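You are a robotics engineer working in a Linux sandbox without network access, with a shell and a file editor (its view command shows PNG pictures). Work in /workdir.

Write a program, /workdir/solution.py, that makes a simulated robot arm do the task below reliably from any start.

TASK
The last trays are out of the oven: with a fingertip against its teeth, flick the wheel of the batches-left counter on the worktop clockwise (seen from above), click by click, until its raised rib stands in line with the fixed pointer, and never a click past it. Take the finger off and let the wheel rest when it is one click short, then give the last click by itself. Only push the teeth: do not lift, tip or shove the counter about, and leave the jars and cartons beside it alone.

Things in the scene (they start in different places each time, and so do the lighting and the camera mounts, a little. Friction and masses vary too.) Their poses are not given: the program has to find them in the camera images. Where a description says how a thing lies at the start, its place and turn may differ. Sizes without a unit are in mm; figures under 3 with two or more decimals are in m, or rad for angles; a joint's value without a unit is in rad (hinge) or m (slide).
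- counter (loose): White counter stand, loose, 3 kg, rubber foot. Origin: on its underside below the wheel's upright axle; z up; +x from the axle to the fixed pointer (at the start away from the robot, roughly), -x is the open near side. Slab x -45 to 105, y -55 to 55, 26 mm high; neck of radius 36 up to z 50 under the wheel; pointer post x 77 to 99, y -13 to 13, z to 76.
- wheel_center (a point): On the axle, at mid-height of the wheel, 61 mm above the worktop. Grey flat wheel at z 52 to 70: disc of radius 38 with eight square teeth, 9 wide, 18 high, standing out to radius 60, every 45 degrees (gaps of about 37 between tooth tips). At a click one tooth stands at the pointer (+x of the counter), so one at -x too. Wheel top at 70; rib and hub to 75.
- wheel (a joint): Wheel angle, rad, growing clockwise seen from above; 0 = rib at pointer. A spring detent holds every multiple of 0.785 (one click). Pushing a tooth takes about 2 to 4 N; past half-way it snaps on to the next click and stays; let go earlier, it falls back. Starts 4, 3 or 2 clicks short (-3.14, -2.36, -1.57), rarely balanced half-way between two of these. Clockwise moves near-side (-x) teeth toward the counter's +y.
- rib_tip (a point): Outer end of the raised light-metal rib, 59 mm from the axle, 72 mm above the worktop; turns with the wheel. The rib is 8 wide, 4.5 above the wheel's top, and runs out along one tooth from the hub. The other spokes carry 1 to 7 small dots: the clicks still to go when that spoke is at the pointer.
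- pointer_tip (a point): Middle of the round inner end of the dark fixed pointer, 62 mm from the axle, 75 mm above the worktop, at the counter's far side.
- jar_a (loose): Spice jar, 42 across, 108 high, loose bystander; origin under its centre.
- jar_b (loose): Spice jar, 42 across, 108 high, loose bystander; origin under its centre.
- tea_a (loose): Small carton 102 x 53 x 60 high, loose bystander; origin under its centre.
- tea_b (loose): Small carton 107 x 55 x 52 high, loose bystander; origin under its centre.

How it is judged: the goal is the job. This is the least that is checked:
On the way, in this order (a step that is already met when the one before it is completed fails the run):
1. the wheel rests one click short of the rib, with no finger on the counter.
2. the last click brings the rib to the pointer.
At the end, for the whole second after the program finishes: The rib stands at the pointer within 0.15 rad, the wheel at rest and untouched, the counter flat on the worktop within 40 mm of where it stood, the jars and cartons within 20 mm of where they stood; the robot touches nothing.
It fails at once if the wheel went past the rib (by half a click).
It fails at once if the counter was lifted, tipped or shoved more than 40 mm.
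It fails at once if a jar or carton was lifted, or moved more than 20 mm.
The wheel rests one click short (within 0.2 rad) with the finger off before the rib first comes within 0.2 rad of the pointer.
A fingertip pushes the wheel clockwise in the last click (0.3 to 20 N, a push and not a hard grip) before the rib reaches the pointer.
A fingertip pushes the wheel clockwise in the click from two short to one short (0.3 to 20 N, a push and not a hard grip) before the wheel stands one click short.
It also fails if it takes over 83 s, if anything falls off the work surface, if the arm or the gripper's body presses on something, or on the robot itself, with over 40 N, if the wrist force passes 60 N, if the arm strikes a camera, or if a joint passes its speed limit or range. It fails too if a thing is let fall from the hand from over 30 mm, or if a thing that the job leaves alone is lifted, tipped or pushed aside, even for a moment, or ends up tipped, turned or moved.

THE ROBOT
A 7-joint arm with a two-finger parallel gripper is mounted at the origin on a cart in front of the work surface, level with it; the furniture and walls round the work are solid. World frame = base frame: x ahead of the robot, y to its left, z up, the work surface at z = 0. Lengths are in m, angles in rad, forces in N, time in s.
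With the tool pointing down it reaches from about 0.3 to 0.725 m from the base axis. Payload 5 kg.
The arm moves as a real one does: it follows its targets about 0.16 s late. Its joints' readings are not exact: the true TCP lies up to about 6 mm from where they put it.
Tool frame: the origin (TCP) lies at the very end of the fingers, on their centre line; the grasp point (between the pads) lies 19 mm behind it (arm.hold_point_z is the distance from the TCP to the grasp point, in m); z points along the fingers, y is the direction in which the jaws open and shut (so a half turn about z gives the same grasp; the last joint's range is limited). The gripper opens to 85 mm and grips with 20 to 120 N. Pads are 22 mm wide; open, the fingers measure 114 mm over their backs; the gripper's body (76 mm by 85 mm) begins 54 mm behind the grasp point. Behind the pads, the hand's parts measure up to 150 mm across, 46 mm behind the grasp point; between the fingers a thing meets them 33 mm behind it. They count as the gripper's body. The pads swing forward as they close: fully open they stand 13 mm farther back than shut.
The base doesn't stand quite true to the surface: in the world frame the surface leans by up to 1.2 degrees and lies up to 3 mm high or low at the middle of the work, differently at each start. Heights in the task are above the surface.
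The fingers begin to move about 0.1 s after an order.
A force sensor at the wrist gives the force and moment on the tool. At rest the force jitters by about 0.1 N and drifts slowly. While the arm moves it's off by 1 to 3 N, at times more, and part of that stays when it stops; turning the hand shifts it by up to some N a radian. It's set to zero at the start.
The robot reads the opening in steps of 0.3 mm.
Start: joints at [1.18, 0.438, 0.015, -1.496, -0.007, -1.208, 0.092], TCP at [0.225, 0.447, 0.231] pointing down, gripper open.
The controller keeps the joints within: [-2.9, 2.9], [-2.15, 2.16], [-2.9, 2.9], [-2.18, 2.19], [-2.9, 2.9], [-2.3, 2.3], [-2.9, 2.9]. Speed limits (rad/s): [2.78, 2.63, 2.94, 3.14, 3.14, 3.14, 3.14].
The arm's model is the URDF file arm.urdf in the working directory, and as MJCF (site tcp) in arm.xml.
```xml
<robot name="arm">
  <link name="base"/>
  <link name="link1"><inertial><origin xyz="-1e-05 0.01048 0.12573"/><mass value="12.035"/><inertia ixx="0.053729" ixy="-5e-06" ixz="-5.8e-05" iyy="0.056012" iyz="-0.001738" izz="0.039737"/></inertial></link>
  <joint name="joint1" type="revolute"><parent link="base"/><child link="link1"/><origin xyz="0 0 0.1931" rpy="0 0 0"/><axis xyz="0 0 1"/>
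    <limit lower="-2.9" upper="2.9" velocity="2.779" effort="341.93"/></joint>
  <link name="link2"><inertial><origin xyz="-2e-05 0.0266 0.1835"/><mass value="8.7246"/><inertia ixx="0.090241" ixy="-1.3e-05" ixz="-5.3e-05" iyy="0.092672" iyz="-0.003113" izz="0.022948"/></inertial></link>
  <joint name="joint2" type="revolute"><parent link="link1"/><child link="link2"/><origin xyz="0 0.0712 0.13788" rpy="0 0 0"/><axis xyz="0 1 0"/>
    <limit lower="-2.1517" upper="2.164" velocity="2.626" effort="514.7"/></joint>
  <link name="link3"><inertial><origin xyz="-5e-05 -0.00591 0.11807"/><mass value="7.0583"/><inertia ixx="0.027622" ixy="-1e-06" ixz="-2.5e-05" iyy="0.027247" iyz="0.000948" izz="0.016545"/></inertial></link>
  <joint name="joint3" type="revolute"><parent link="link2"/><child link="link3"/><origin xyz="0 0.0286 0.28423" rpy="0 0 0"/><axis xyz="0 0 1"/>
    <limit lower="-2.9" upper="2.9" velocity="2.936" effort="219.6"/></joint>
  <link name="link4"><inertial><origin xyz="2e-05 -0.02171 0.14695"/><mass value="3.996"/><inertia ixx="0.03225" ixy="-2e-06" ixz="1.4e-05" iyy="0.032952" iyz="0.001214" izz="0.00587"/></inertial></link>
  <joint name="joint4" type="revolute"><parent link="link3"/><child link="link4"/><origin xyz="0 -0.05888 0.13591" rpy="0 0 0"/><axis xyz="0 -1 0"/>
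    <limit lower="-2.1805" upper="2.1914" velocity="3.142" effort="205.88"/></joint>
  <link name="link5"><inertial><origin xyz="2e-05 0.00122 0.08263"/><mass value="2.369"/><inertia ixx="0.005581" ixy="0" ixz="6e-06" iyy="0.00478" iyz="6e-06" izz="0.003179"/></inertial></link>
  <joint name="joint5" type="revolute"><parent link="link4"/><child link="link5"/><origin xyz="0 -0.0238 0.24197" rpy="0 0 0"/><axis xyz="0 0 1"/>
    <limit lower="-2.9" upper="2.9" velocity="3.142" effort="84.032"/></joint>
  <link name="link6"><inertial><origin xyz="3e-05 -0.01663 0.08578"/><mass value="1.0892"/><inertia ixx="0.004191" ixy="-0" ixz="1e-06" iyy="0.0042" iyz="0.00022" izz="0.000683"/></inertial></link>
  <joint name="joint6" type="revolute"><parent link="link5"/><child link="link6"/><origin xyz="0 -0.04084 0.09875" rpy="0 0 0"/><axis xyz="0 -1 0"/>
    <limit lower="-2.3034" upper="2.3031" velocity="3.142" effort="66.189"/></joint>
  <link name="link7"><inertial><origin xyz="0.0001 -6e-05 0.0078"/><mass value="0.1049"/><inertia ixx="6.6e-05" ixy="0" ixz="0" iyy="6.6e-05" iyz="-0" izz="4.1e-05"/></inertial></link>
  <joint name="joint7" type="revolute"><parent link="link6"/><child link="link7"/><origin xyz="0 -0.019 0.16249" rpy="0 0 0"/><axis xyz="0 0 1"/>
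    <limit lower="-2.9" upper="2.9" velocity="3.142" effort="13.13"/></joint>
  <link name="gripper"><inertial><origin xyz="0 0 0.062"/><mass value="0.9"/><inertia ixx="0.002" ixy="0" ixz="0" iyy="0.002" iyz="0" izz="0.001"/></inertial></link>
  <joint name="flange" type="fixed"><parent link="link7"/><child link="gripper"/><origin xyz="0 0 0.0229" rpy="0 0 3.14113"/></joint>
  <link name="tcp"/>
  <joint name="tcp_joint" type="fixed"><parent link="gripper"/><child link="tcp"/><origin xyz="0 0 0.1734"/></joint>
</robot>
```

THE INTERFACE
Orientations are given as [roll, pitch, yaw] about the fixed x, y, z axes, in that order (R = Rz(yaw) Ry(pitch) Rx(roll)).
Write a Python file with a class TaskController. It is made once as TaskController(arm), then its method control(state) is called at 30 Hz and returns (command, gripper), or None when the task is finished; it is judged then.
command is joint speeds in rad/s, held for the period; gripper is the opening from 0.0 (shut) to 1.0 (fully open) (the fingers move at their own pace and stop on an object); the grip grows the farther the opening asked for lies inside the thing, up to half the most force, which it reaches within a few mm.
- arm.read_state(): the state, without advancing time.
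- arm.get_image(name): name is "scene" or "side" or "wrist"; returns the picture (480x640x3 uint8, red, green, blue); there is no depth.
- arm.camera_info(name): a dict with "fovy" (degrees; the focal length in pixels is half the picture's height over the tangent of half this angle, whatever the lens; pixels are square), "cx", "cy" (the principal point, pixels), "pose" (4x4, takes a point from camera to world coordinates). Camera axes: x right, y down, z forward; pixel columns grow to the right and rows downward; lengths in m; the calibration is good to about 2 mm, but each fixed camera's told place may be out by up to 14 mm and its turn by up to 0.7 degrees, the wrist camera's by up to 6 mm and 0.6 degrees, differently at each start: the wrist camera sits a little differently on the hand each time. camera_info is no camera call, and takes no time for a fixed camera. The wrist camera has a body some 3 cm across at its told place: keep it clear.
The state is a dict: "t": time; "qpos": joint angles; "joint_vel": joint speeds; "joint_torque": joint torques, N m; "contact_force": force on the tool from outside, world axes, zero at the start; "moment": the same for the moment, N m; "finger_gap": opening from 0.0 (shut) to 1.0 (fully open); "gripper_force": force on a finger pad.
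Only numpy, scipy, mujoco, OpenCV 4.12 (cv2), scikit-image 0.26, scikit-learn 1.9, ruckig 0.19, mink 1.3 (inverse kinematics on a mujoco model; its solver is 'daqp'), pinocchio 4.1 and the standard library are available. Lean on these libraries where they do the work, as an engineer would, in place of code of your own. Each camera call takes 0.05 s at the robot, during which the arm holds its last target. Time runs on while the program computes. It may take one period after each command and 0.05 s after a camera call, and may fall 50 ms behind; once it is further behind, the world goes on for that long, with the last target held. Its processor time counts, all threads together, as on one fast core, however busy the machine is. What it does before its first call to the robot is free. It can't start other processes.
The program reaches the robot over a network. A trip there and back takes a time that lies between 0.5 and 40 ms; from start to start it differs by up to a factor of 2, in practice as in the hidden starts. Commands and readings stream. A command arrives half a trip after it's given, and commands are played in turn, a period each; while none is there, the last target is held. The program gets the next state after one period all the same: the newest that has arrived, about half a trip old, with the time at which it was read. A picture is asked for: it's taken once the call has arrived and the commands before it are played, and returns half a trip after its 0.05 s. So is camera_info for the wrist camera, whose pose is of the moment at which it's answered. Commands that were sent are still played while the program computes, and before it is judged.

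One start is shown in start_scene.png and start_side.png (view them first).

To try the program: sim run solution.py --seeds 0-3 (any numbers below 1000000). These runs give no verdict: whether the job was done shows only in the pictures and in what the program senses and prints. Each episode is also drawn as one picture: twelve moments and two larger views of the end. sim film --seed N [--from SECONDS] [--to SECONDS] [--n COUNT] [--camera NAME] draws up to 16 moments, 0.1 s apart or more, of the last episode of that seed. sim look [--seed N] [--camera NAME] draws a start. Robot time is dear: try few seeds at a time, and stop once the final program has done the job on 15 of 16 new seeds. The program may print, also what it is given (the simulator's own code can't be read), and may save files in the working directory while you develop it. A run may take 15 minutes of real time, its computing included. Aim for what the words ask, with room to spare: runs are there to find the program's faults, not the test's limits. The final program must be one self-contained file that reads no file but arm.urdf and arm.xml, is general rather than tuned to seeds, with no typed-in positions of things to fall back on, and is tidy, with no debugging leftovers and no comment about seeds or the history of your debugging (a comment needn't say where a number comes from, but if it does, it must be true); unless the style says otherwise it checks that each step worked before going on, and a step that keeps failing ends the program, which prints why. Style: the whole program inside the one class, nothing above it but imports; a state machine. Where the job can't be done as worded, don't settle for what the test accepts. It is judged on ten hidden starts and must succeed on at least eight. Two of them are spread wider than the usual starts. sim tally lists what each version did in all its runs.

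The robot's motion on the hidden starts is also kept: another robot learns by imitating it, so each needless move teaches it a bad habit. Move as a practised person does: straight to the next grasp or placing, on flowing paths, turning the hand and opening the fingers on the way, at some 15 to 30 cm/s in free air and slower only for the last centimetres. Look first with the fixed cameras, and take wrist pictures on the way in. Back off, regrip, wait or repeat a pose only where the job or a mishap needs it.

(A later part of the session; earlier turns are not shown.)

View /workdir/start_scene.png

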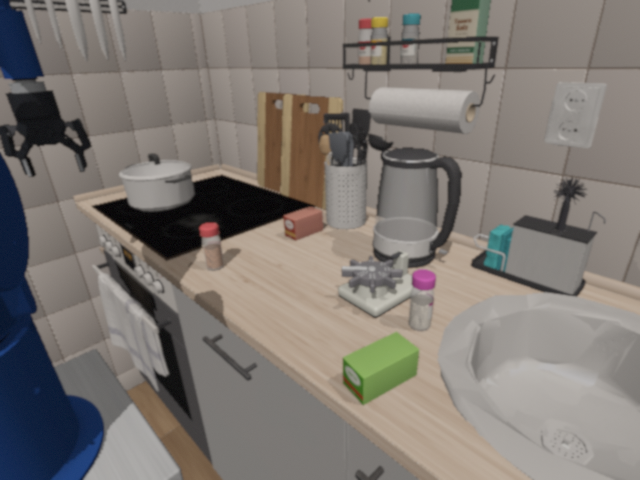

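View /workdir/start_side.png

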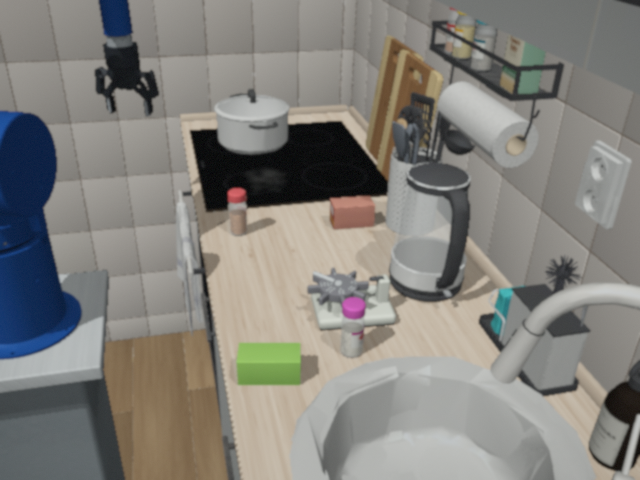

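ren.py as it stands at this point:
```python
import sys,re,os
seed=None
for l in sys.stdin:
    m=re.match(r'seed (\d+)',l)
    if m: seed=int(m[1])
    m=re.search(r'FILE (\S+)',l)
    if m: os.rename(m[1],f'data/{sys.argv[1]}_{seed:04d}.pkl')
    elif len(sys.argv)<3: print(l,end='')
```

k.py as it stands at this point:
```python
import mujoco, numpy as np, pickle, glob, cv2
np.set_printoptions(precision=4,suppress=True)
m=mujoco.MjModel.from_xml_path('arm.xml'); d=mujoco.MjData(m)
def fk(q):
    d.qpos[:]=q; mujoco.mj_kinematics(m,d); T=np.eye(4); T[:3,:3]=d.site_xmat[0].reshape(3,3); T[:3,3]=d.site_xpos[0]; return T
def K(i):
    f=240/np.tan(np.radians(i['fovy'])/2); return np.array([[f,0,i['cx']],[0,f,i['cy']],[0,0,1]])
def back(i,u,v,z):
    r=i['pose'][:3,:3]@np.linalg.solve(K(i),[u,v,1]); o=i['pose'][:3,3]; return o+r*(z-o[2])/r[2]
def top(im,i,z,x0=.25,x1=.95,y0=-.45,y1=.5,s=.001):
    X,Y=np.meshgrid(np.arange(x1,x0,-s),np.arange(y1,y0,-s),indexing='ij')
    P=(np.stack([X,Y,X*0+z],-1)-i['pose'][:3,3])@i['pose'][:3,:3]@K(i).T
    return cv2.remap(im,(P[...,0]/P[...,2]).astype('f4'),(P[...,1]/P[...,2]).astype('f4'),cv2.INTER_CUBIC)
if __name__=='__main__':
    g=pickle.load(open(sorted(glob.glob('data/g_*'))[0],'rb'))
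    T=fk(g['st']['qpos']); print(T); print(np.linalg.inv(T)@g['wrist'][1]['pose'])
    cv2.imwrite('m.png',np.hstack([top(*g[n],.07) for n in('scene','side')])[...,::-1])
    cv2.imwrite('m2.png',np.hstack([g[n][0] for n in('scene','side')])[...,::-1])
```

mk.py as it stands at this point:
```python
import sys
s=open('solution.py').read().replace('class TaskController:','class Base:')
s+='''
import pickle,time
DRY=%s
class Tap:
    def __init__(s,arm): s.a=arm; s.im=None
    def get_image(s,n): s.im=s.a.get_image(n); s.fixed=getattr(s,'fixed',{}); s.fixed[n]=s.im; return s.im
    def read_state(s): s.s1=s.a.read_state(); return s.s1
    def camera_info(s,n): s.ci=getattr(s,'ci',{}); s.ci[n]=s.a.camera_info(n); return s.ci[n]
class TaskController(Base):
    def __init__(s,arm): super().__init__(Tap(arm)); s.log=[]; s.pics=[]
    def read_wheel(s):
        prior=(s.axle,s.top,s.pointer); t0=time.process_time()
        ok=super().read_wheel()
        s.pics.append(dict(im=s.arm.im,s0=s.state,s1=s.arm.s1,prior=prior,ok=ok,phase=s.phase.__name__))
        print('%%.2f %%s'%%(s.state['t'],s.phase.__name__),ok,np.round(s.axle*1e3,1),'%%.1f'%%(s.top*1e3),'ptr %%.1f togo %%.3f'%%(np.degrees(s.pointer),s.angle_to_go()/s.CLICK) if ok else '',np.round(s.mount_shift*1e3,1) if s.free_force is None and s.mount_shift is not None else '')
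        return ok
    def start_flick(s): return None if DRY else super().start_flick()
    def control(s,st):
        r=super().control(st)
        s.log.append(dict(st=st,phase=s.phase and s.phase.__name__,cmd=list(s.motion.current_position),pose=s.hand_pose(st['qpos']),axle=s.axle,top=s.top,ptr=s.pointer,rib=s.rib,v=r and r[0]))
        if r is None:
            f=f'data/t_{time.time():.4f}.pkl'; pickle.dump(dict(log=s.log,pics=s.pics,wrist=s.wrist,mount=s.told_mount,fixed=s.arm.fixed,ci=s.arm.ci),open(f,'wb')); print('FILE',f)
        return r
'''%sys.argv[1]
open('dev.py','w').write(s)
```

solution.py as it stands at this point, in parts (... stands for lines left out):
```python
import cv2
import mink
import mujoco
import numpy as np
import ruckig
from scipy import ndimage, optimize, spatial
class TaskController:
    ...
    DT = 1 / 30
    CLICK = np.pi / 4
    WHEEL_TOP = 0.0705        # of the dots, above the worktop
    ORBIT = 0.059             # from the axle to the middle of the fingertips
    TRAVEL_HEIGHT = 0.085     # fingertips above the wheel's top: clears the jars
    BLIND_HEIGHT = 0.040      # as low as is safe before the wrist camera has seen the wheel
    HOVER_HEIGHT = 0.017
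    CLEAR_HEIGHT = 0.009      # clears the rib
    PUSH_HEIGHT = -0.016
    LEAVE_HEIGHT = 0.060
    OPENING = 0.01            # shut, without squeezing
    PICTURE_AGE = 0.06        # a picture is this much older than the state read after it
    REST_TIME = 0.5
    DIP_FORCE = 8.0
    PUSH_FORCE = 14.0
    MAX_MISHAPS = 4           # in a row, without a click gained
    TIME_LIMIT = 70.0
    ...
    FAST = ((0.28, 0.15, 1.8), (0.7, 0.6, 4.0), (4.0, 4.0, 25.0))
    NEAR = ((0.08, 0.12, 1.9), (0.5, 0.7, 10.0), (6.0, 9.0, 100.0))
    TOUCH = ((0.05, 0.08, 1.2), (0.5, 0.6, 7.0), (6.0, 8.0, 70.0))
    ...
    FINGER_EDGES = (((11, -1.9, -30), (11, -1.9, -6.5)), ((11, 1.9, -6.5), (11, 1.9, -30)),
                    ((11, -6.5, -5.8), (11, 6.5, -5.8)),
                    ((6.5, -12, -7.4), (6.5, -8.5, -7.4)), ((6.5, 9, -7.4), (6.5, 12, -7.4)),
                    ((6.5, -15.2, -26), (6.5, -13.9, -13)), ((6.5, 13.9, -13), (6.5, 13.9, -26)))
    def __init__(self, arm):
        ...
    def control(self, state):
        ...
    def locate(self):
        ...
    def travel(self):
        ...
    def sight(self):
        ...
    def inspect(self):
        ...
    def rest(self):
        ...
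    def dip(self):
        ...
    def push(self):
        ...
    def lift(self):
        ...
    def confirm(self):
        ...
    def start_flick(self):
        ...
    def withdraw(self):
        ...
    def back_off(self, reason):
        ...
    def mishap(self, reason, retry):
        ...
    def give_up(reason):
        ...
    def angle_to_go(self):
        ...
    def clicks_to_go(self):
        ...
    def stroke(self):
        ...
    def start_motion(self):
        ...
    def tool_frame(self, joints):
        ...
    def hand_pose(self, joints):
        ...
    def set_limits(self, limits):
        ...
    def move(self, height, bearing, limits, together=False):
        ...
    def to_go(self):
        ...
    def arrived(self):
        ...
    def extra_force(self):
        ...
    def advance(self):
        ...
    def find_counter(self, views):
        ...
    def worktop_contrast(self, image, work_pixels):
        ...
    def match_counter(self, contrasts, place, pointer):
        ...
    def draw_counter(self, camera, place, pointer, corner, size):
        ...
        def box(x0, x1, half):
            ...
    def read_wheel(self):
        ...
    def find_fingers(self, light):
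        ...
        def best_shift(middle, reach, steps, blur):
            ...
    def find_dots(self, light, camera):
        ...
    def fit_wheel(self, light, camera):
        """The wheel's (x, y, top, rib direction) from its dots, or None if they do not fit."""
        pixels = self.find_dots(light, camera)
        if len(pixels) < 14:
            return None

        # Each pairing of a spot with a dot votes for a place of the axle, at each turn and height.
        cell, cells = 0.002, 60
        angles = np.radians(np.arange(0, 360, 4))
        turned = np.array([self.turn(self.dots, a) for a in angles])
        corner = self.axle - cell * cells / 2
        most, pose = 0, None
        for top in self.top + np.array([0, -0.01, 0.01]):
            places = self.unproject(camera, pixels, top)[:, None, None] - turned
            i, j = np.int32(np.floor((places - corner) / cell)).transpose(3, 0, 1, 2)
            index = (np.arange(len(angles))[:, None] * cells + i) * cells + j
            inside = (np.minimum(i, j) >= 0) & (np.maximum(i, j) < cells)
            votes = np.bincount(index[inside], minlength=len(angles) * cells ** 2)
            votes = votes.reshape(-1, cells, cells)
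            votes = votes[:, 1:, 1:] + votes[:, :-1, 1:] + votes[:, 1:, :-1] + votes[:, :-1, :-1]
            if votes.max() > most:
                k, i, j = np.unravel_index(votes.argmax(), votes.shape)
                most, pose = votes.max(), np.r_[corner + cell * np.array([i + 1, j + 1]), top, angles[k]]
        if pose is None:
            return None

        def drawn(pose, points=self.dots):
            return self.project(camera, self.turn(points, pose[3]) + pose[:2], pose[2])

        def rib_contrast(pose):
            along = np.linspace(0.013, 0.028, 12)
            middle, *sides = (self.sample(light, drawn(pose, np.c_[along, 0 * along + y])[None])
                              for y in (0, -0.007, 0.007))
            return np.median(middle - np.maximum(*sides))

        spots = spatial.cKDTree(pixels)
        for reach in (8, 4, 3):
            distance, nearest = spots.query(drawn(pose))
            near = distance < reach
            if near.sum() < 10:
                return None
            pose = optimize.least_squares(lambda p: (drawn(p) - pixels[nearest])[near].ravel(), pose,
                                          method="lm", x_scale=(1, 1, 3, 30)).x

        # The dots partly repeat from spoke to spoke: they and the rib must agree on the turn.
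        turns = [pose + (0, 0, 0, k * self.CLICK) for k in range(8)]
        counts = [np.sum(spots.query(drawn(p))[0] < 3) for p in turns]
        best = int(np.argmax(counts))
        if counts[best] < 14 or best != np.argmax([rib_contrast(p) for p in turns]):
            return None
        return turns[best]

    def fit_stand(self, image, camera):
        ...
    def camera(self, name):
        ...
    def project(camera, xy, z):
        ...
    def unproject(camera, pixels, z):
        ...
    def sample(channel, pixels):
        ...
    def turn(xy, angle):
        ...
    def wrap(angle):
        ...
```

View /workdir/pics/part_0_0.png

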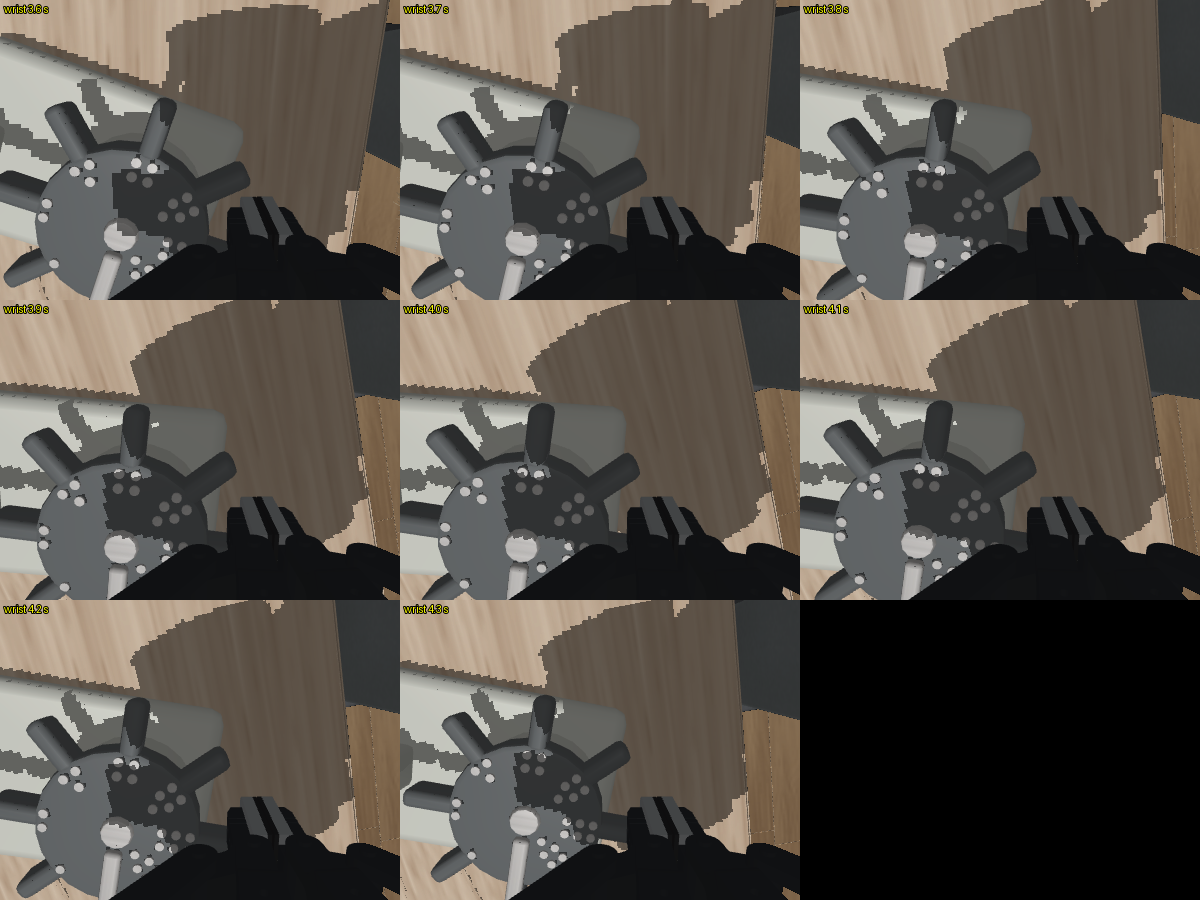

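```bash
cd /workdir; cat > mkexp.py <<'E'
import sys
s=open('dev.py').read().replace('class TaskController(Base)','class Dev(Base)')
s+='''
class TaskController(Dev):
    def start_flick(s):
        s.free_force=s.state['contact_force']; s.g=s.script(); return s.go
    def go(s): return next(s.g,None)
    def wait(s,n=6):
        while not s.arrived(): yield s.go
        for i in range(n): yield s.go
    def script(s):
        e=s.stroke()[0]
        for h,v,r in %s:
            s.ORBIT=r; lim=((0.05, 0.08, v), (0.5, 0.6, 7.0), (6.0, 8.0, 70.0))
            s.move(h,e,s.TOUCH); yield from s.wait(8)
            n=len(s.log); s.move(h,e-.33,lim)
            yield from s.wait(9)
            print(h,v,r,' '.join('%%.1f'%%l['st']['gripper_force'] for l in s.log[n:] if l['st']['gripper_force']>0))
            s.move(h,e,s.TOUCH); yield from s.wait(2)
        s.move(.02,e,s.TOUCH); yield from s.wait(8); s.read_wheel()
'''%sys.argv[1]
open('exp.py','w').write(s)
E
python mkexp.py "[(h,v,.059) for h in (-.010,-.016,-.022) for v in (.3,.6,1.2)]"; sim run exp.py --seeds 0-0 | python ren.py e;  sim run exp.py --seeds 2-2 | python ren.py e
```

```text
seed 0: ran (23.67 s, 0.07 s of it while the program computed)
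  peaks (forces smoothed over 0.04 s; joint_speed as a share of its limit): {'wrist_N': 13.64, 'joint_speed': 0.36}
  printed:
    2.15 sight True [490.   32.3] 73.1 ptr -18.0 togo 2.010 [ 1.6 -0.8  1.6]
    2.82 inspect True [490.4  31. ] 73.7 ptr -18.0 togo 2.003 [ 1.6 -0.8  1.6]
    -0.01 0.3 0.059 0.6 1.6 2.5 3.5 4.4 5.3 6.0 5.3 5.8 5.5 5.7 5.6 5.7 5.6 5.6 5.6 5.6 5.6 5.6 5.5 5.4 5.3 5.4 5.4
    -0.01 0.6 0.059 0.1 0.1 0.1 0.1 0.1 0.1 0.1 0.2 0.2 0.2 0.0 1.1 2.3 3.2 4.0 4.4 3.8 3.9
    -0.01 1.2 0.059 0.5 0.5 0.4 0.4 0.5 0.5 0.5 0.5 0.6 0.3 0.3 1.9 3.2 4.0 4.3 4.2 4.1
    -0.016 0.3 0.059 1.7 1.6 1.6 1.5 1.5 1.5 1.5 1.6 1.6 1.7 1.7 1.4 0.8 0.2 0.3 1.0 2.2 3.8 5.2 5.9 6.1 6.2 6.2
    -0.016 0.6 0.059 0.2 0.1 0.1 0.2 0.4 0.5 0.5 0.6 0.8 0.9 0.4 0.0 0.9 2.0 2.8 3.7 4.0 4.1 3.7
    -0.016 1.2 0.059 0.1 0.0 0.0 0.0 0.1 0.0 1.0 3.2 4.6 5.4 4.6 4.6 4.5
    -0.022 0.3 0.059 2.2 2.1 2.0 1.9 1.9 1.8 1.8 1.9 1.9 2.0 1.7 1.1 0.3 0.3 1.2 2.4 3.7 5.0 5.8 6.1 6.2 6.2 6.2
    -0.022 0.6 0.059 0.0 0.0 0.0 0.0 0.1 0.2 0.2 0.3 0.5 0.6 0.2 1.1 1.8 2.5 3.3 4.1 0.9 1.0
    -0.022 1.2 0.059 0.0 0.1 0.1 0.1 0.1 0.0 1.1 2.3 3.2 3.8 4.0 4.0
    22.31 go True [490.   34.8] 73.6 ptr -18.0 togo 1.923 
seed 0 drawn, picture: /workdir/pics/film_39_0.png
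1 run
seed 2: ran (23.63 s)
  peaks (forces smoothed over 0.04 s; joint_speed as a share of its limit): {'wrist_N': 20.81, 'joint_speed': 0.4}
  printed:
    2.25 sight True [544.  39.] 69.8 ptr -35.0 togo 3.026 [ 3.4  0.1 -1.6]
    2.77 inspect True [544.8  38.4] 69.8 ptr -35.0 togo 3.018 [ 3.4  0.1 -1.6]
    -0.01 0.3 0.059 0.0 1.2 2.3 3.2 4.0 4.7 5.2 6.1 7.0 7.8 8.6 8.4 8.5 8.8 8.9 9.1 9.2 9.4 9.6 0.6 1.5 1.9 2.4
    -0.01 0.6 0.059 2.0 4.2 4.4 4.2 4.1 4.4 4.8 5.2 5.6 5.7 5.7 1.0
    -0.01 1.2 0.059 1.0 0.6 0.9 1.1 1.0 0.8 0.7 0.8
    -0.016 0.3 0.059 0.2 1.2 1.5 2.3 3.0 3.7 4.4 5.1 5.8 6.3 6.6 6.8 6.8 6.8 6.8
    -0.016 0.6 0.059 1.5 1.1 1.3 2.1 2.9 1.1 1.1 1.2 1.6 1.1 0.9
    -0.016 1.2 0.059 1.4 4.6 4.2 4.7 5.3 5.7 5.7 5.7 5.6
    -0.022 0.3 0.059 0.4 0.5 0.5 0.5 0.5 0.6 0.6 0.6 0.7 0.7 0.7 0.7 0.4 0.1 0.0 0.8 1.5 2.2 2.8 3.6 4.5 4.9 5.0 4.9 4.9
    -0.022 0.6 0.059 0.0 0.0 0.0 0.0 0.1 0.2 0.2 0.0 0.3 2.0 3.0 4.1 4.6 4.4 4.0 3.8 3.9 3.9
    -0.022 1.2 0.059 2.3 2.3 2.3 2.3 2.3 2.3 2.3 2.3 2.3 1.8 0.7 2.4 4.6 5.2 6.0 6.3 6.2 6.1 6.1
    22.27 go True [546.4  42.1] 69.7 ptr -35.0 togo 2.924 
seed 2 drawn, picture: /workdir/pics/film_40_2.png
1 run
```

```bash
cd /workdir; cat > wrn.py <<'E'
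from k import *
import sys
g=pickle.load(open(sys.argv[1],'rb'))
L=[l for l in g['log'] if float(sys.argv[2])<l['st']['t']<float(sys.argv[3])]; f0,m0=[np.mean([l['st'][k] for l in L[:3]],0) for k in('contact_force','moment')]
for l in L:
    T=fk(l['st']['qpos']); F=l['st']['contact_force']-f0; M=l['st']['moment']-m0; p=np.array(l['pose'])
    print('%.2f'%l['st']['t'],'b %.1f z %.1f'%(np.degrees(p[3]-l['ptr']),1e3*(p[2]-l['top'])),((p[:2]-l['axle'])@T[:2,:2]*1e3).round(1),'F',(F@T[:3,:3]).round(1),'M',(M@T[:3,:3]).round(2),'tau %.2f'%(M[2]+np.cross(T[:3,3]-np.r_[l['axle'],0],F)[2]),'g %.1f gap %.3f'%(l['st']['gripper_force'],l['st']['finger_gap']))
E
python wrn.py data/e_0002.pkl 3.9 5.7; sim film --seed 2 --from 4.2 --to 5.7 --n 12 --camera wrist
```

View /workdir/pics/part_2_0.png

```text
3.93 b 21.5 z -10.5 [ 2.2 -0.1] F [ 0.1 -0.1 -0.2] M [-0.01 -0.    0.  ] tau 0.00 g 0.0 gap 0.009
3.97 b 21.0 z -10.5 [ 2.8 -0.1] F [0.2 0.1 0.1] M [ 0.   -0.    0.01] tau 0.00 g 0.0 gap 0.009
4.00 b 20.4 z -10.5 [ 3.4 -0.2] F [-0.2 -0.   0.1] M [ 0.01  0.   -0.01] tau -0.00 g 0.0 gap 0.009
4.03 b 19.8 z -10.5 [ 4.  -0.2] F [ 0.5 -0.6  0.4] M [0.   0.02 0.02] tau 0.02 g 0.0 gap 0.009
4.07 b 19.2 z -10.4 [ 4.4 -0.2] F [ 0.4 -0.7  0.5] M [ 0.   -0.01  0.  ] tau 0.03 g 0.0 gap 0.009
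4.10 b 18.6 z -10.5 [ 4.8 -0.1] F [ 0.6 -0.2  0.2] M [0.01 0.01 0.01] tau 0.02 g 0.0 gap 0.009
4.13 b 18.1 z -10.4 [ 5. -0.] F [0.6 0.3 0.1] M [0.01 0.02 0.01] tau 0.02 g 0.0 gap 0.009
4.17 b 17.5 z -10.5 [5.2 0.1] F [0.5 1.1 0.1] M [ 0.02 -0.    0.  ] tau 0.02 g 0.0 gap 0.009
4.20 b 16.9 z -10.4 [5.2 0.3] F [0.4 0.8 0.1] M [-0.02  0.03  0.01] tau 0.01 g 0.0 gap 0.009
4.23 b 16.4 z -10.3 [5.2 0.2] F [0.3 0.6 0. ] M [-0.    0.02  0.01] tau -0.00 g 0.0 gap 0.009
4.27 b 15.8 z -10.0 [ 5.  -0.1] F [-0.1 -0.3  0.3] M [-0.01  0.01  0.01] tau -0.01 g 0.0 gap 0.009
4.30 b 15.2 z -9.7 [ 4.8 -0.5] F [-0.  -0.2  0.3] M [0.01 0.01 0.  ] tau -0.00 g 0.0 gap 0.009
4.33 b 14.6 z -9.4 [ 4.5 -0.8] F [-0.1 -0.5  0.4] M [0.01 0.   0.  ] tau -0.01 g 0.0 gap 0.009
4.37 b 14.1 z -9.1 [ 4.3 -1.2] F [0.2 0.6 0.3] M [0.01 0.02 0.01] tau 0.01 g 0.0 gap 0.009
4.40 b 13.5 z -8.9 [ 4.1 -1.5] F [2.3 2.2 1.8] M [-0.36  0.42 -0.02] tau 0.14 g 1.2 gap 0.009
4.43 b 12.9 z -8.8 [ 4.1 -1.5] F [4.1 3.1 2.3] M [-0.58  0.79  0.02] tau 0.20 g 2.3 gap 0.009
4.47 b 12.4 z -8.9 [ 4.2 -1.5] F [5.3 3.9 1.4] M [-0.67  1.11  0.01] tau 0.27 g 3.2 gap 0.009
4.50 b 11.8 z -9.0 [ 4.3 -1.5] F [ 7.1  4.5 -0.7] M [-0.67  1.44  0.03] tau 0.36 g 4.0 gap 0.009
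4.53 b 11.2 z -9.2 [ 4.5 -1.4] F [ 9.1  3.6 -2.2] M [-0.53  1.7   0.04] tau 0.46 g 4.7 gap 0.009
4.57 b 10.6 z -9.4 [ 4.8 -1.2] F [10.   1.5 -3.1] M [-0.27  1.94  0.06] tau 0.50 g 5.2 gap 0.009
4.60 b 10.0 z -9.4 [ 5.  -1.2] F [12.1  2.  -4. ] M [-0.35  2.28  0.07] tau 0.61 g 6.1 gap 0.009
4.63 b 9.4 z -9.4 [ 5.2 -1.2] F [13.9  2.2 -4.7] M [-0.36  2.58  0.08] tau 0.70 g 7.0 gap 0.009
4.67 b 8.9 z -9.5 [ 5.4 -1.2] F [15.3  1.7 -5.2] M [-0.33  2.9   0.09] tau 0.78 g 7.8 gap 0.009
4.70 b 8.3 z -9.5 [ 5.6 -1.1] F [17.5  1.5 -5.9] M [-0.25  3.2   0.1 ] tau 0.91 g 8.6 gap 0.009
4.73 b 7.7 z -9.6 [ 5.8 -1.1] F [16.9  1.4 -6.7] M [-0.32  3.17  0.1 ] tau 0.86 g 8.4 gap 0.009
4.77 b 7.1 z -9.6 [ 5.9 -1.1] F [16.4  2.8 -6.4] M [-0.51  3.14  0.07] tau 0.85 g 8.5 gap 0.009
4.80 b 6.5 z -9.6 [ 6. -1.] F [17.1  2.9 -6.7] M [-0.51  3.25  0.08] tau 0.88 g 8.8 gap 0.009
4.83 b 6.0 z -9.7 [ 6.1 -1. ] F [16.9  3.3 -7.4] M [-0.62  3.26  0.07] tau 0.88 g 8.9 gap 0.009
4.87 b 5.4 z -9.7 [ 6.1 -0.9] F [17.7  3.8 -7.8] M [-0.69  3.32  0.08] tau 0.93 g 9.1 gap 0.009
4.90 b 5.0 z -9.7 [ 6.1 -0.9] F [18.1  4.2 -8.1] M [-0.74  3.36  0.07] tau 0.95 g 9.2 gap 0.009
4.93 b 4.7 z -9.8 [ 6.1 -0.9] F [18.5  4.4 -8.6] M [-0.75  3.43  0.08] tau 0.97 g 9.4 gap 0.009
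4.97 b 4.4 z -9.8 [ 6.  -0.8] F [18.9  4.4 -9.3] M [-0.74  3.47  0.08] tau 0.99 g 9.6 gap 0.009
5.00 b 4.3 z -9.7 [ 5.4 -1. ] F [1.9 1.8 1.9] M [-0.08  0.3   0.01] tau 0.09 g 0.6 gap 0.009
5.03 b 4.2 z -9.5 [ 5.  -1.2] F [2.6 2.9 2.6] M [-0.4   0.54 -0.01] tau 0.15 g 1.5 gap 0.009
5.07 b 4.1 z -9.4 [ 4.7 -1.4] F [3.7 2.9 2.8] M [-0.54  0.69 -0.  ] tau 0.20 g 1.9 gap 0.009
5.10 b 4.1 z -9.4 [ 4.4 -1.5] F [4.4 2.9 3.4] M [-0.62  0.87 -0.02] tau 0.25 g 2.4 gap 0.009
5.13 b 4.1 z -9.3 [ 3.8 -1.6] F [1.  0.6 0.8] M [-0.09  0.19 -0.  ] tau 0.06 g 0.5 gap 0.009
5.17 b 4.1 z -9.1 [ 3.2 -1.8] F [1.3 1.  1.2] M [-0.16  0.2  -0.02] tau 0.09 g 0.6 gap 0.009
5.20 b 4.1 z -9.0 [ 2.5 -2. ] F [2.  1.9 2.3] M [-0.34  0.42 -0.01] tau 0.12 g 1.2 gap 0.009
5.23 b 4.1 z -9.0 [ 1.9 -2.1] F [3.4 2.2 2.3] M [-0.41  0.69 -0.01] tau 0.19 g 2.0 gap 0.009
5.27 b 4.2 z -8.9 [ 1.3 -2.2] F [0.1 0.2 0.2] M [-0.01  0.03 -0.01] tau 0.01 g 0.1 gap 0.009
5.30 b 4.2 z -9.0 [ 0.9 -2.1] F [1.  0.  0.8] M [0.07 0.18 0.  ] tau 0.05 g 0.3 gap 0.009
5.33 b 4.5 z -9.0 [ 0.4 -2.1] F [ 1.6 -0.3  0.6] M [0.11 0.32 0.01] tau 0.08 g 0.7 gap 0.009
5.37 b 5.2 z -9.0 [-0.3 -2.1] F [ 2.  -0.4  0.4] M [0.18 0.43 0.03] tau 0.08 g 0.9 gap 0.009
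5.40 b 6.1 z -9.0 [-1.1 -2.1] F [ 2.1 -0.1 -0. ] M [0.17 0.49 0.03] tau 0.08 g 1.1 gap 0.009
5.43 b 7.4 z -9.0 [-2.5 -2.1] F [ 0.1  0.4 -0. ] M [ 0.05  0.13 -0.  ] tau 0.01 g 0.3 gap 0.009
5.47 b 9.0 z -9.1 [-3.8 -2.2] F [ 0.5 -0.3 -0.2] M [0.04 0.11 0.01] tau 0.01 g 0.3 gap 0.009
5.50 b 10.8 z -9.5 [-4.5 -1.8] F [ 0.6  0.9 -0.1] M [ 0.02  0.06 -0.01] tau 0.05 g 0.2 gap 0.009
5.53 b 12.8 z -10.3 [-4.6 -1.1] F [ 0.1  1.1 -0.3] M [0.02 0.05 0.01] tau 0.00 g 0.2 gap 0.009
5.57 b 14.7 z -11.4 [-4.1 -0.2] F [-0.   1.1 -0.4] M [-0.    0.13  0.02] tau -0.01 g 0.3 gap 0.009
5.60 b 16.5 z -12.4 [-3.4  0.9] F [ 0.1  0.8 -0.4] M [0.01 0.18 0.03] tau -0.02 g 0.4 gap 0.009
5.63 b 18.2 z -13.0 [-2.7  1.7] F [0.2 0.9 0.3] M [-0.02  0.02  0.01] tau 0.00 g 0.0 gap 0.009
5.67 b 19.6 z -13.4 [-2.2  1.8] F [ 0.8 -0.1  1.2] M [-0.01  0.03  0.02] tau 0.03 g 0.0 gap 0.009
picture: /workdir/pics/part_1_2.png
```

```text
The path /workdir/pics/part_2_0.png does not exist. Please provide a valid path.
```

View /workdir/pics/part_1_2.png

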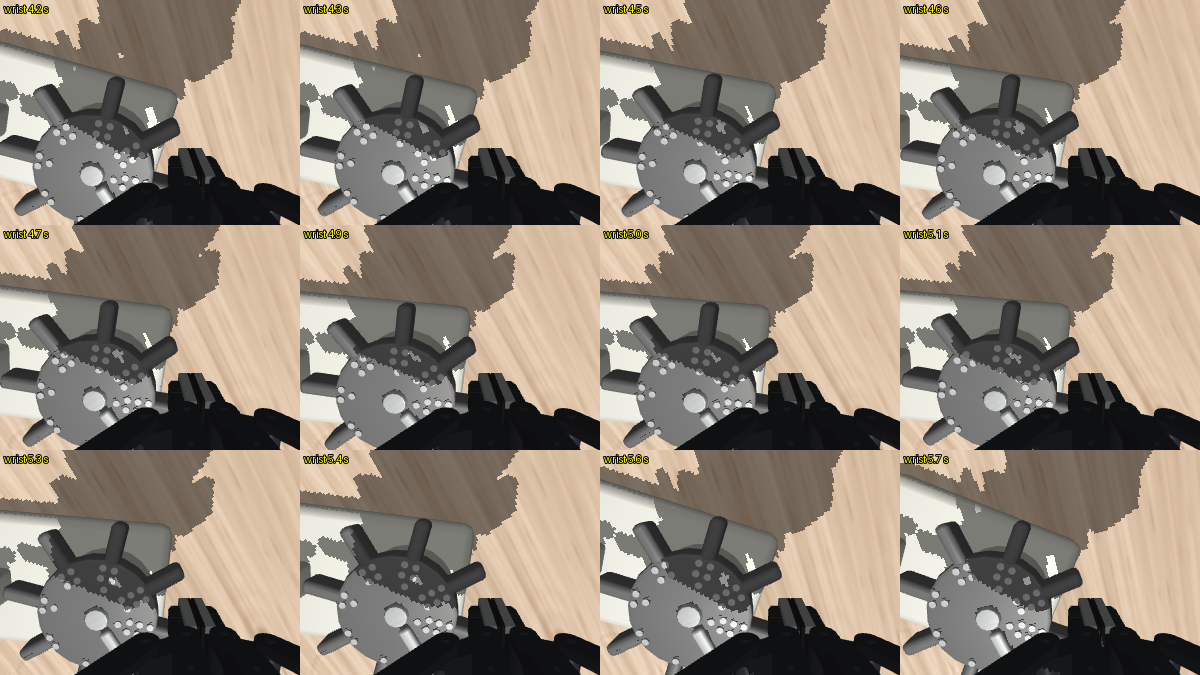

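```bash
cd /workdir; cat > mkexp2.py <<'E'
import sys
s=open('dev.py').read().replace('class TaskController(Base)','class Dev(Base)')
s+='''
class TaskController(Dev):
    twist=0.0
    def start_flick(s):
        s.free_force=s.state['contact_force']; s.g=s.script(); return s.go
    def go(s): return next(s.g,None)
    def wait(s,n=6):
        while not s.arrived(): yield s.go
        for i in range(n): yield s.go
    def goto(s,ang,r,h,yaw,v=.08,a=.7):
        # fingertip at polar (ang, r), hand bearing yaw, both relative to the pointer
        b=s.p0+yaw; tip=s.axle-r*np.array([np.cos(s.p0+ang),np.sin(s.p0+ang)])
        s.motion.target_position=[*(tip+s.ORBIT*np.array([np.cos(b),np.sin(b)])),s.top+h,b]
        s.set_limits(((v,.1,1.5),(a,.7,6),(12*a,9,60))); s.motion.synchronization=ruckig.Synchronization.Phase
    def script(s):
        R=np.radians
        for name,a0,a1,r0,r1,h0,h1,yaw,v,grip in %s:
            s.OPENING=grip
            s.goto(R(a0),r0,.02,R(yaw)) if False else None
            s.p0=s.pointer=s.rib-round(s.angle_to_go()/s.CLICK)*s.CLICK
            s.goto(R(a0),r0,.02,R(yaw),.12); yield from s.wait(3)
            s.goto(R(a0),r0,h0,R(yaw)); yield from s.wait(8)
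            n=len(s.log); f0=s.state['contact_force']; s.goto(R(a1),r1,h1,R(yaw),v,max(.7,v*12))
            yield from s.wait(10)
            print(name,' '.join('%%.0f'%%np.linalg.norm(l['st']['contact_force']-f0) for l in s.log[n:]))
            s.goto(R(a0),r0,h1,R(yaw)); yield from s.wait(0)
            s.goto(R(a0),r0,.02,R(yaw)); yield from s.wait(3)
            s.goto(R(a0),r0,.03,R(0),.12); yield from s.wait(8); s.read_wheel()
'''%sys.argv[1]
open('exp.py','w').write(s)
E
python mkexp2.py "[('corner',22,5,.059,.059,-.012,-.012,15,.04,.01),('tipface',22,3,.063,.063,-.012,-.012,-10,.04,.01),('flat',22,4,.060,.060,-.012,-.012,0,.04,.01),('rev',22,40,.059,.059,-.012,-.012,30,.04,.01),('rising',22,5,.059,.059,-.02,-.008,15,.04,.01),('fast',22,3,.059,.059,-.012,-.012,15,.15,.01),('back',22,3,.063,.063,-.012,-.012,105,.04,.01),('back2',22,3,.063,.063,-.012,-.012,85,.04,.01)]"; sim run exp.py --seeds 2-2 | python ren.py e
```

```text
seed 2: ran (39.33 s, 0.05 s of it while the program computed)
  peaks (forces smoothed over 0.04 s; joint_speed as a share of its limit): {'wrist_N': 18.48, 'joint_speed': 0.49}
  printed:
    2.30 sight True [544.1  39. ] 69.5 ptr -35.0 togo 3.023 [ 3.4  0.1 -1.6]
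    2.83 inspect True [544.7  38.3] 69.9 ptr -35.0 togo 3.018 [ 3.4  0.1 -1.6]
    corner 0 0 0 0 0 0 0 0 0 0 1 1 0 11 9 11 10 12 13 13 14 14 15 14 14
    6.72 go False [544.7  38.3] 69.9  
    tipface 0 1 1 1 1 1 3 8 7 7 7 8 8 8 7 8 8 8 8 8 8 8 8 8 8 8 8 8
    10.65 go True [546.4  42.8] 68.9 ptr -34.2 togo 2.906 
    flat 0 0 0 0 0 1 0 1 1 1 1 1 7 12 11 11 13 16 17 19 19 19 19 19 18 18
    14.28 go False [546.4  42.8] 68.9  
    rev 0 1 1 1 1 1 1 2 3 4 7 10 7 6 7 7 7 8 8 9 9 9 9 8 9 8 9
    18.70 go True [547.5  46.7] 69.4 ptr -38.4 togo 2.900 
    rising 0 0 0 0 0 0 0 0 1 0 1 1 8 11 10 9 10 9 9 9 10 11 10 9
    22.66 go True [550.3  50.4] 69.4 ptr -42.9 togo 2.912 
    fast 0 0 0 0 0 0 1 2 4 4 3 2 1 0 1 0 0 0
    26.35 go True [550.5  50.4] 69.0 ptr -46.9 togo 3.002 
    back 0 0 0 0 0 0 1 1 1 1 4 10 13 11 12 13 14 15 15 15 16 16 16 16 16 16
    32.45 go True [552.9  54.6] 69.4 ptr -46.8 togo 2.883 
    back2 0 0 0 0 0 0 0 0 1 1 2 2 2 4 2 3 1 3 0 1 1 0 0 0 0
    37.98 go True [553.2  54.7] 68.6 ptr -52.1 togo 3.004 
seed 2 drawn, picture: /workdir/pics/film_41_2.png
1 run
```

```bash
cd /workdir; python - <<'E'
s=open('solution.py').read()
s=s.replace('''        if counts[best] < 14 or best != np.argmax([rib_contrast(p) for p in turns]):
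            return None
''','''        if counts[best] < 14 or counts[best] - sorted(counts)[-2] < 4:
            return None
''')
a=s.index("        def rib_contrast"); b=s.index("        spots = spatial")
s=s[:a]+s[b:]
s=s.replace("def drawn(pose, points=self.dots):","def drawn(pose):").replace("self.turn(points, pose[3])","self.turn(self.dots, pose[3])")
s=s.replace("they and the rib must agree on the turn.","one turn must fit clearly best.")
open('solution.py','w').write(s)
E
python mk.py False
sed -i "s/for l in s.log\[n:\]))/for l in s.log[n:]),'| g %%.1f'%%max(l['st']['gripper_force'] for l in s.log[n:]))/" mkexp2.py
python mkexp2.py "[('shut',22,7,.059,.059,-.012,-.012,15,.04,0.0),('back2',22,5,.063,.063,-.012,-.012,85,.04,.01),('fast',22,3,.059,.059,-.012,-.012,15,.15,.01)]*3"; sim run exp.py --seeds 11-11 | python ren.py e
```

```text
seed 11: ran (43.31 s, 0.1 s of it while the program computed)
  peaks (forces smoothed over 0.04 s; joint_speed as a share of its limit): {'wrist_N': 17.67, 'joint_speed': 0.49}
  printed:
    2.37 sight True [531.1  73.5] 67.9 ptr -40.5 togo 4.025 [ 4.6 -0.9 -4.8]
    2.86 inspect True [531.9  73.1] 66.8 ptr -40.5 togo 4.024 [ 4.6 -0.9 -4.8]
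    shut 0 0 0 0 0 0 0 0 0 1 1 1 1 10 11 12 12 14 16 16 16 16 16 16 | g 6.7
    6.69 go True [532.5  75.6] 67.9 ptr -39.4 togo 3.947 
    back2 0 0 0 0 0 0 0 1 1 1 1 1 9 9 10 10 11 12 13 14 14 14 14 14 14 | g 5.7
    12.26 go True [533.8  80. ] 68.0 ptr -41.8 togo 3.899 
    fast 0 0 0 0 0 0 2 1 2 14 8 9 8 13 13 12 12 12 | g 5.5
    15.95 go True [536.8  84.3] 68.3 ptr -46.3 togo 3.889 
    shut 0 0 0 0 0 0 0 0 1 0 1 5 12 11 11 14 16 18 18 17 17 16 | g 7.0
    19.71 go True [537.9  86.3] 68.1 ptr -51.4 togo 3.955 
    back2 0 0 1 0 1 1 0 1 1 2 1 3 8 2 5 2 2 1 1 1 1 1 1 1 | g 3.1
    25.21 go True [538.   86.4] 67.7 ptr -53.4 togo 4.000 
    fast 0 0 1 0 0 1 2 1 1 13 8 10 12 2 1 2 2 3 | g 5.4
    28.94 go True [540.9  89.6] 67.9 ptr -53.4 togo 3.913 
    shut 0 0 0 0 0 0 0 0 1 1 2 10 12 11 13 15 18 18 17 17 17 17 | g 7.1
    32.70 go True [542.   91.6] 67.8 ptr -57.3 togo 3.952 
    back2 0 0 0 0 0 0 0 1 1 2 1 7 10 10 12 14 18 20 2 2 3 3 3 | g 7.5
    38.16 go True [543.6  93.6] 67.5 ptr -59.5 togo 3.946 
    fast 0 0 0 0 0 0 2 2 1 14 9 10 13 1 3 3 2 1 | g 6.2
    41.89 go True [547.4  96.4] 67.6 ptr -61.9 togo 3.907 
seed 11 drawn, picture: /workdir/pics/film_42_11.png
1 run
```

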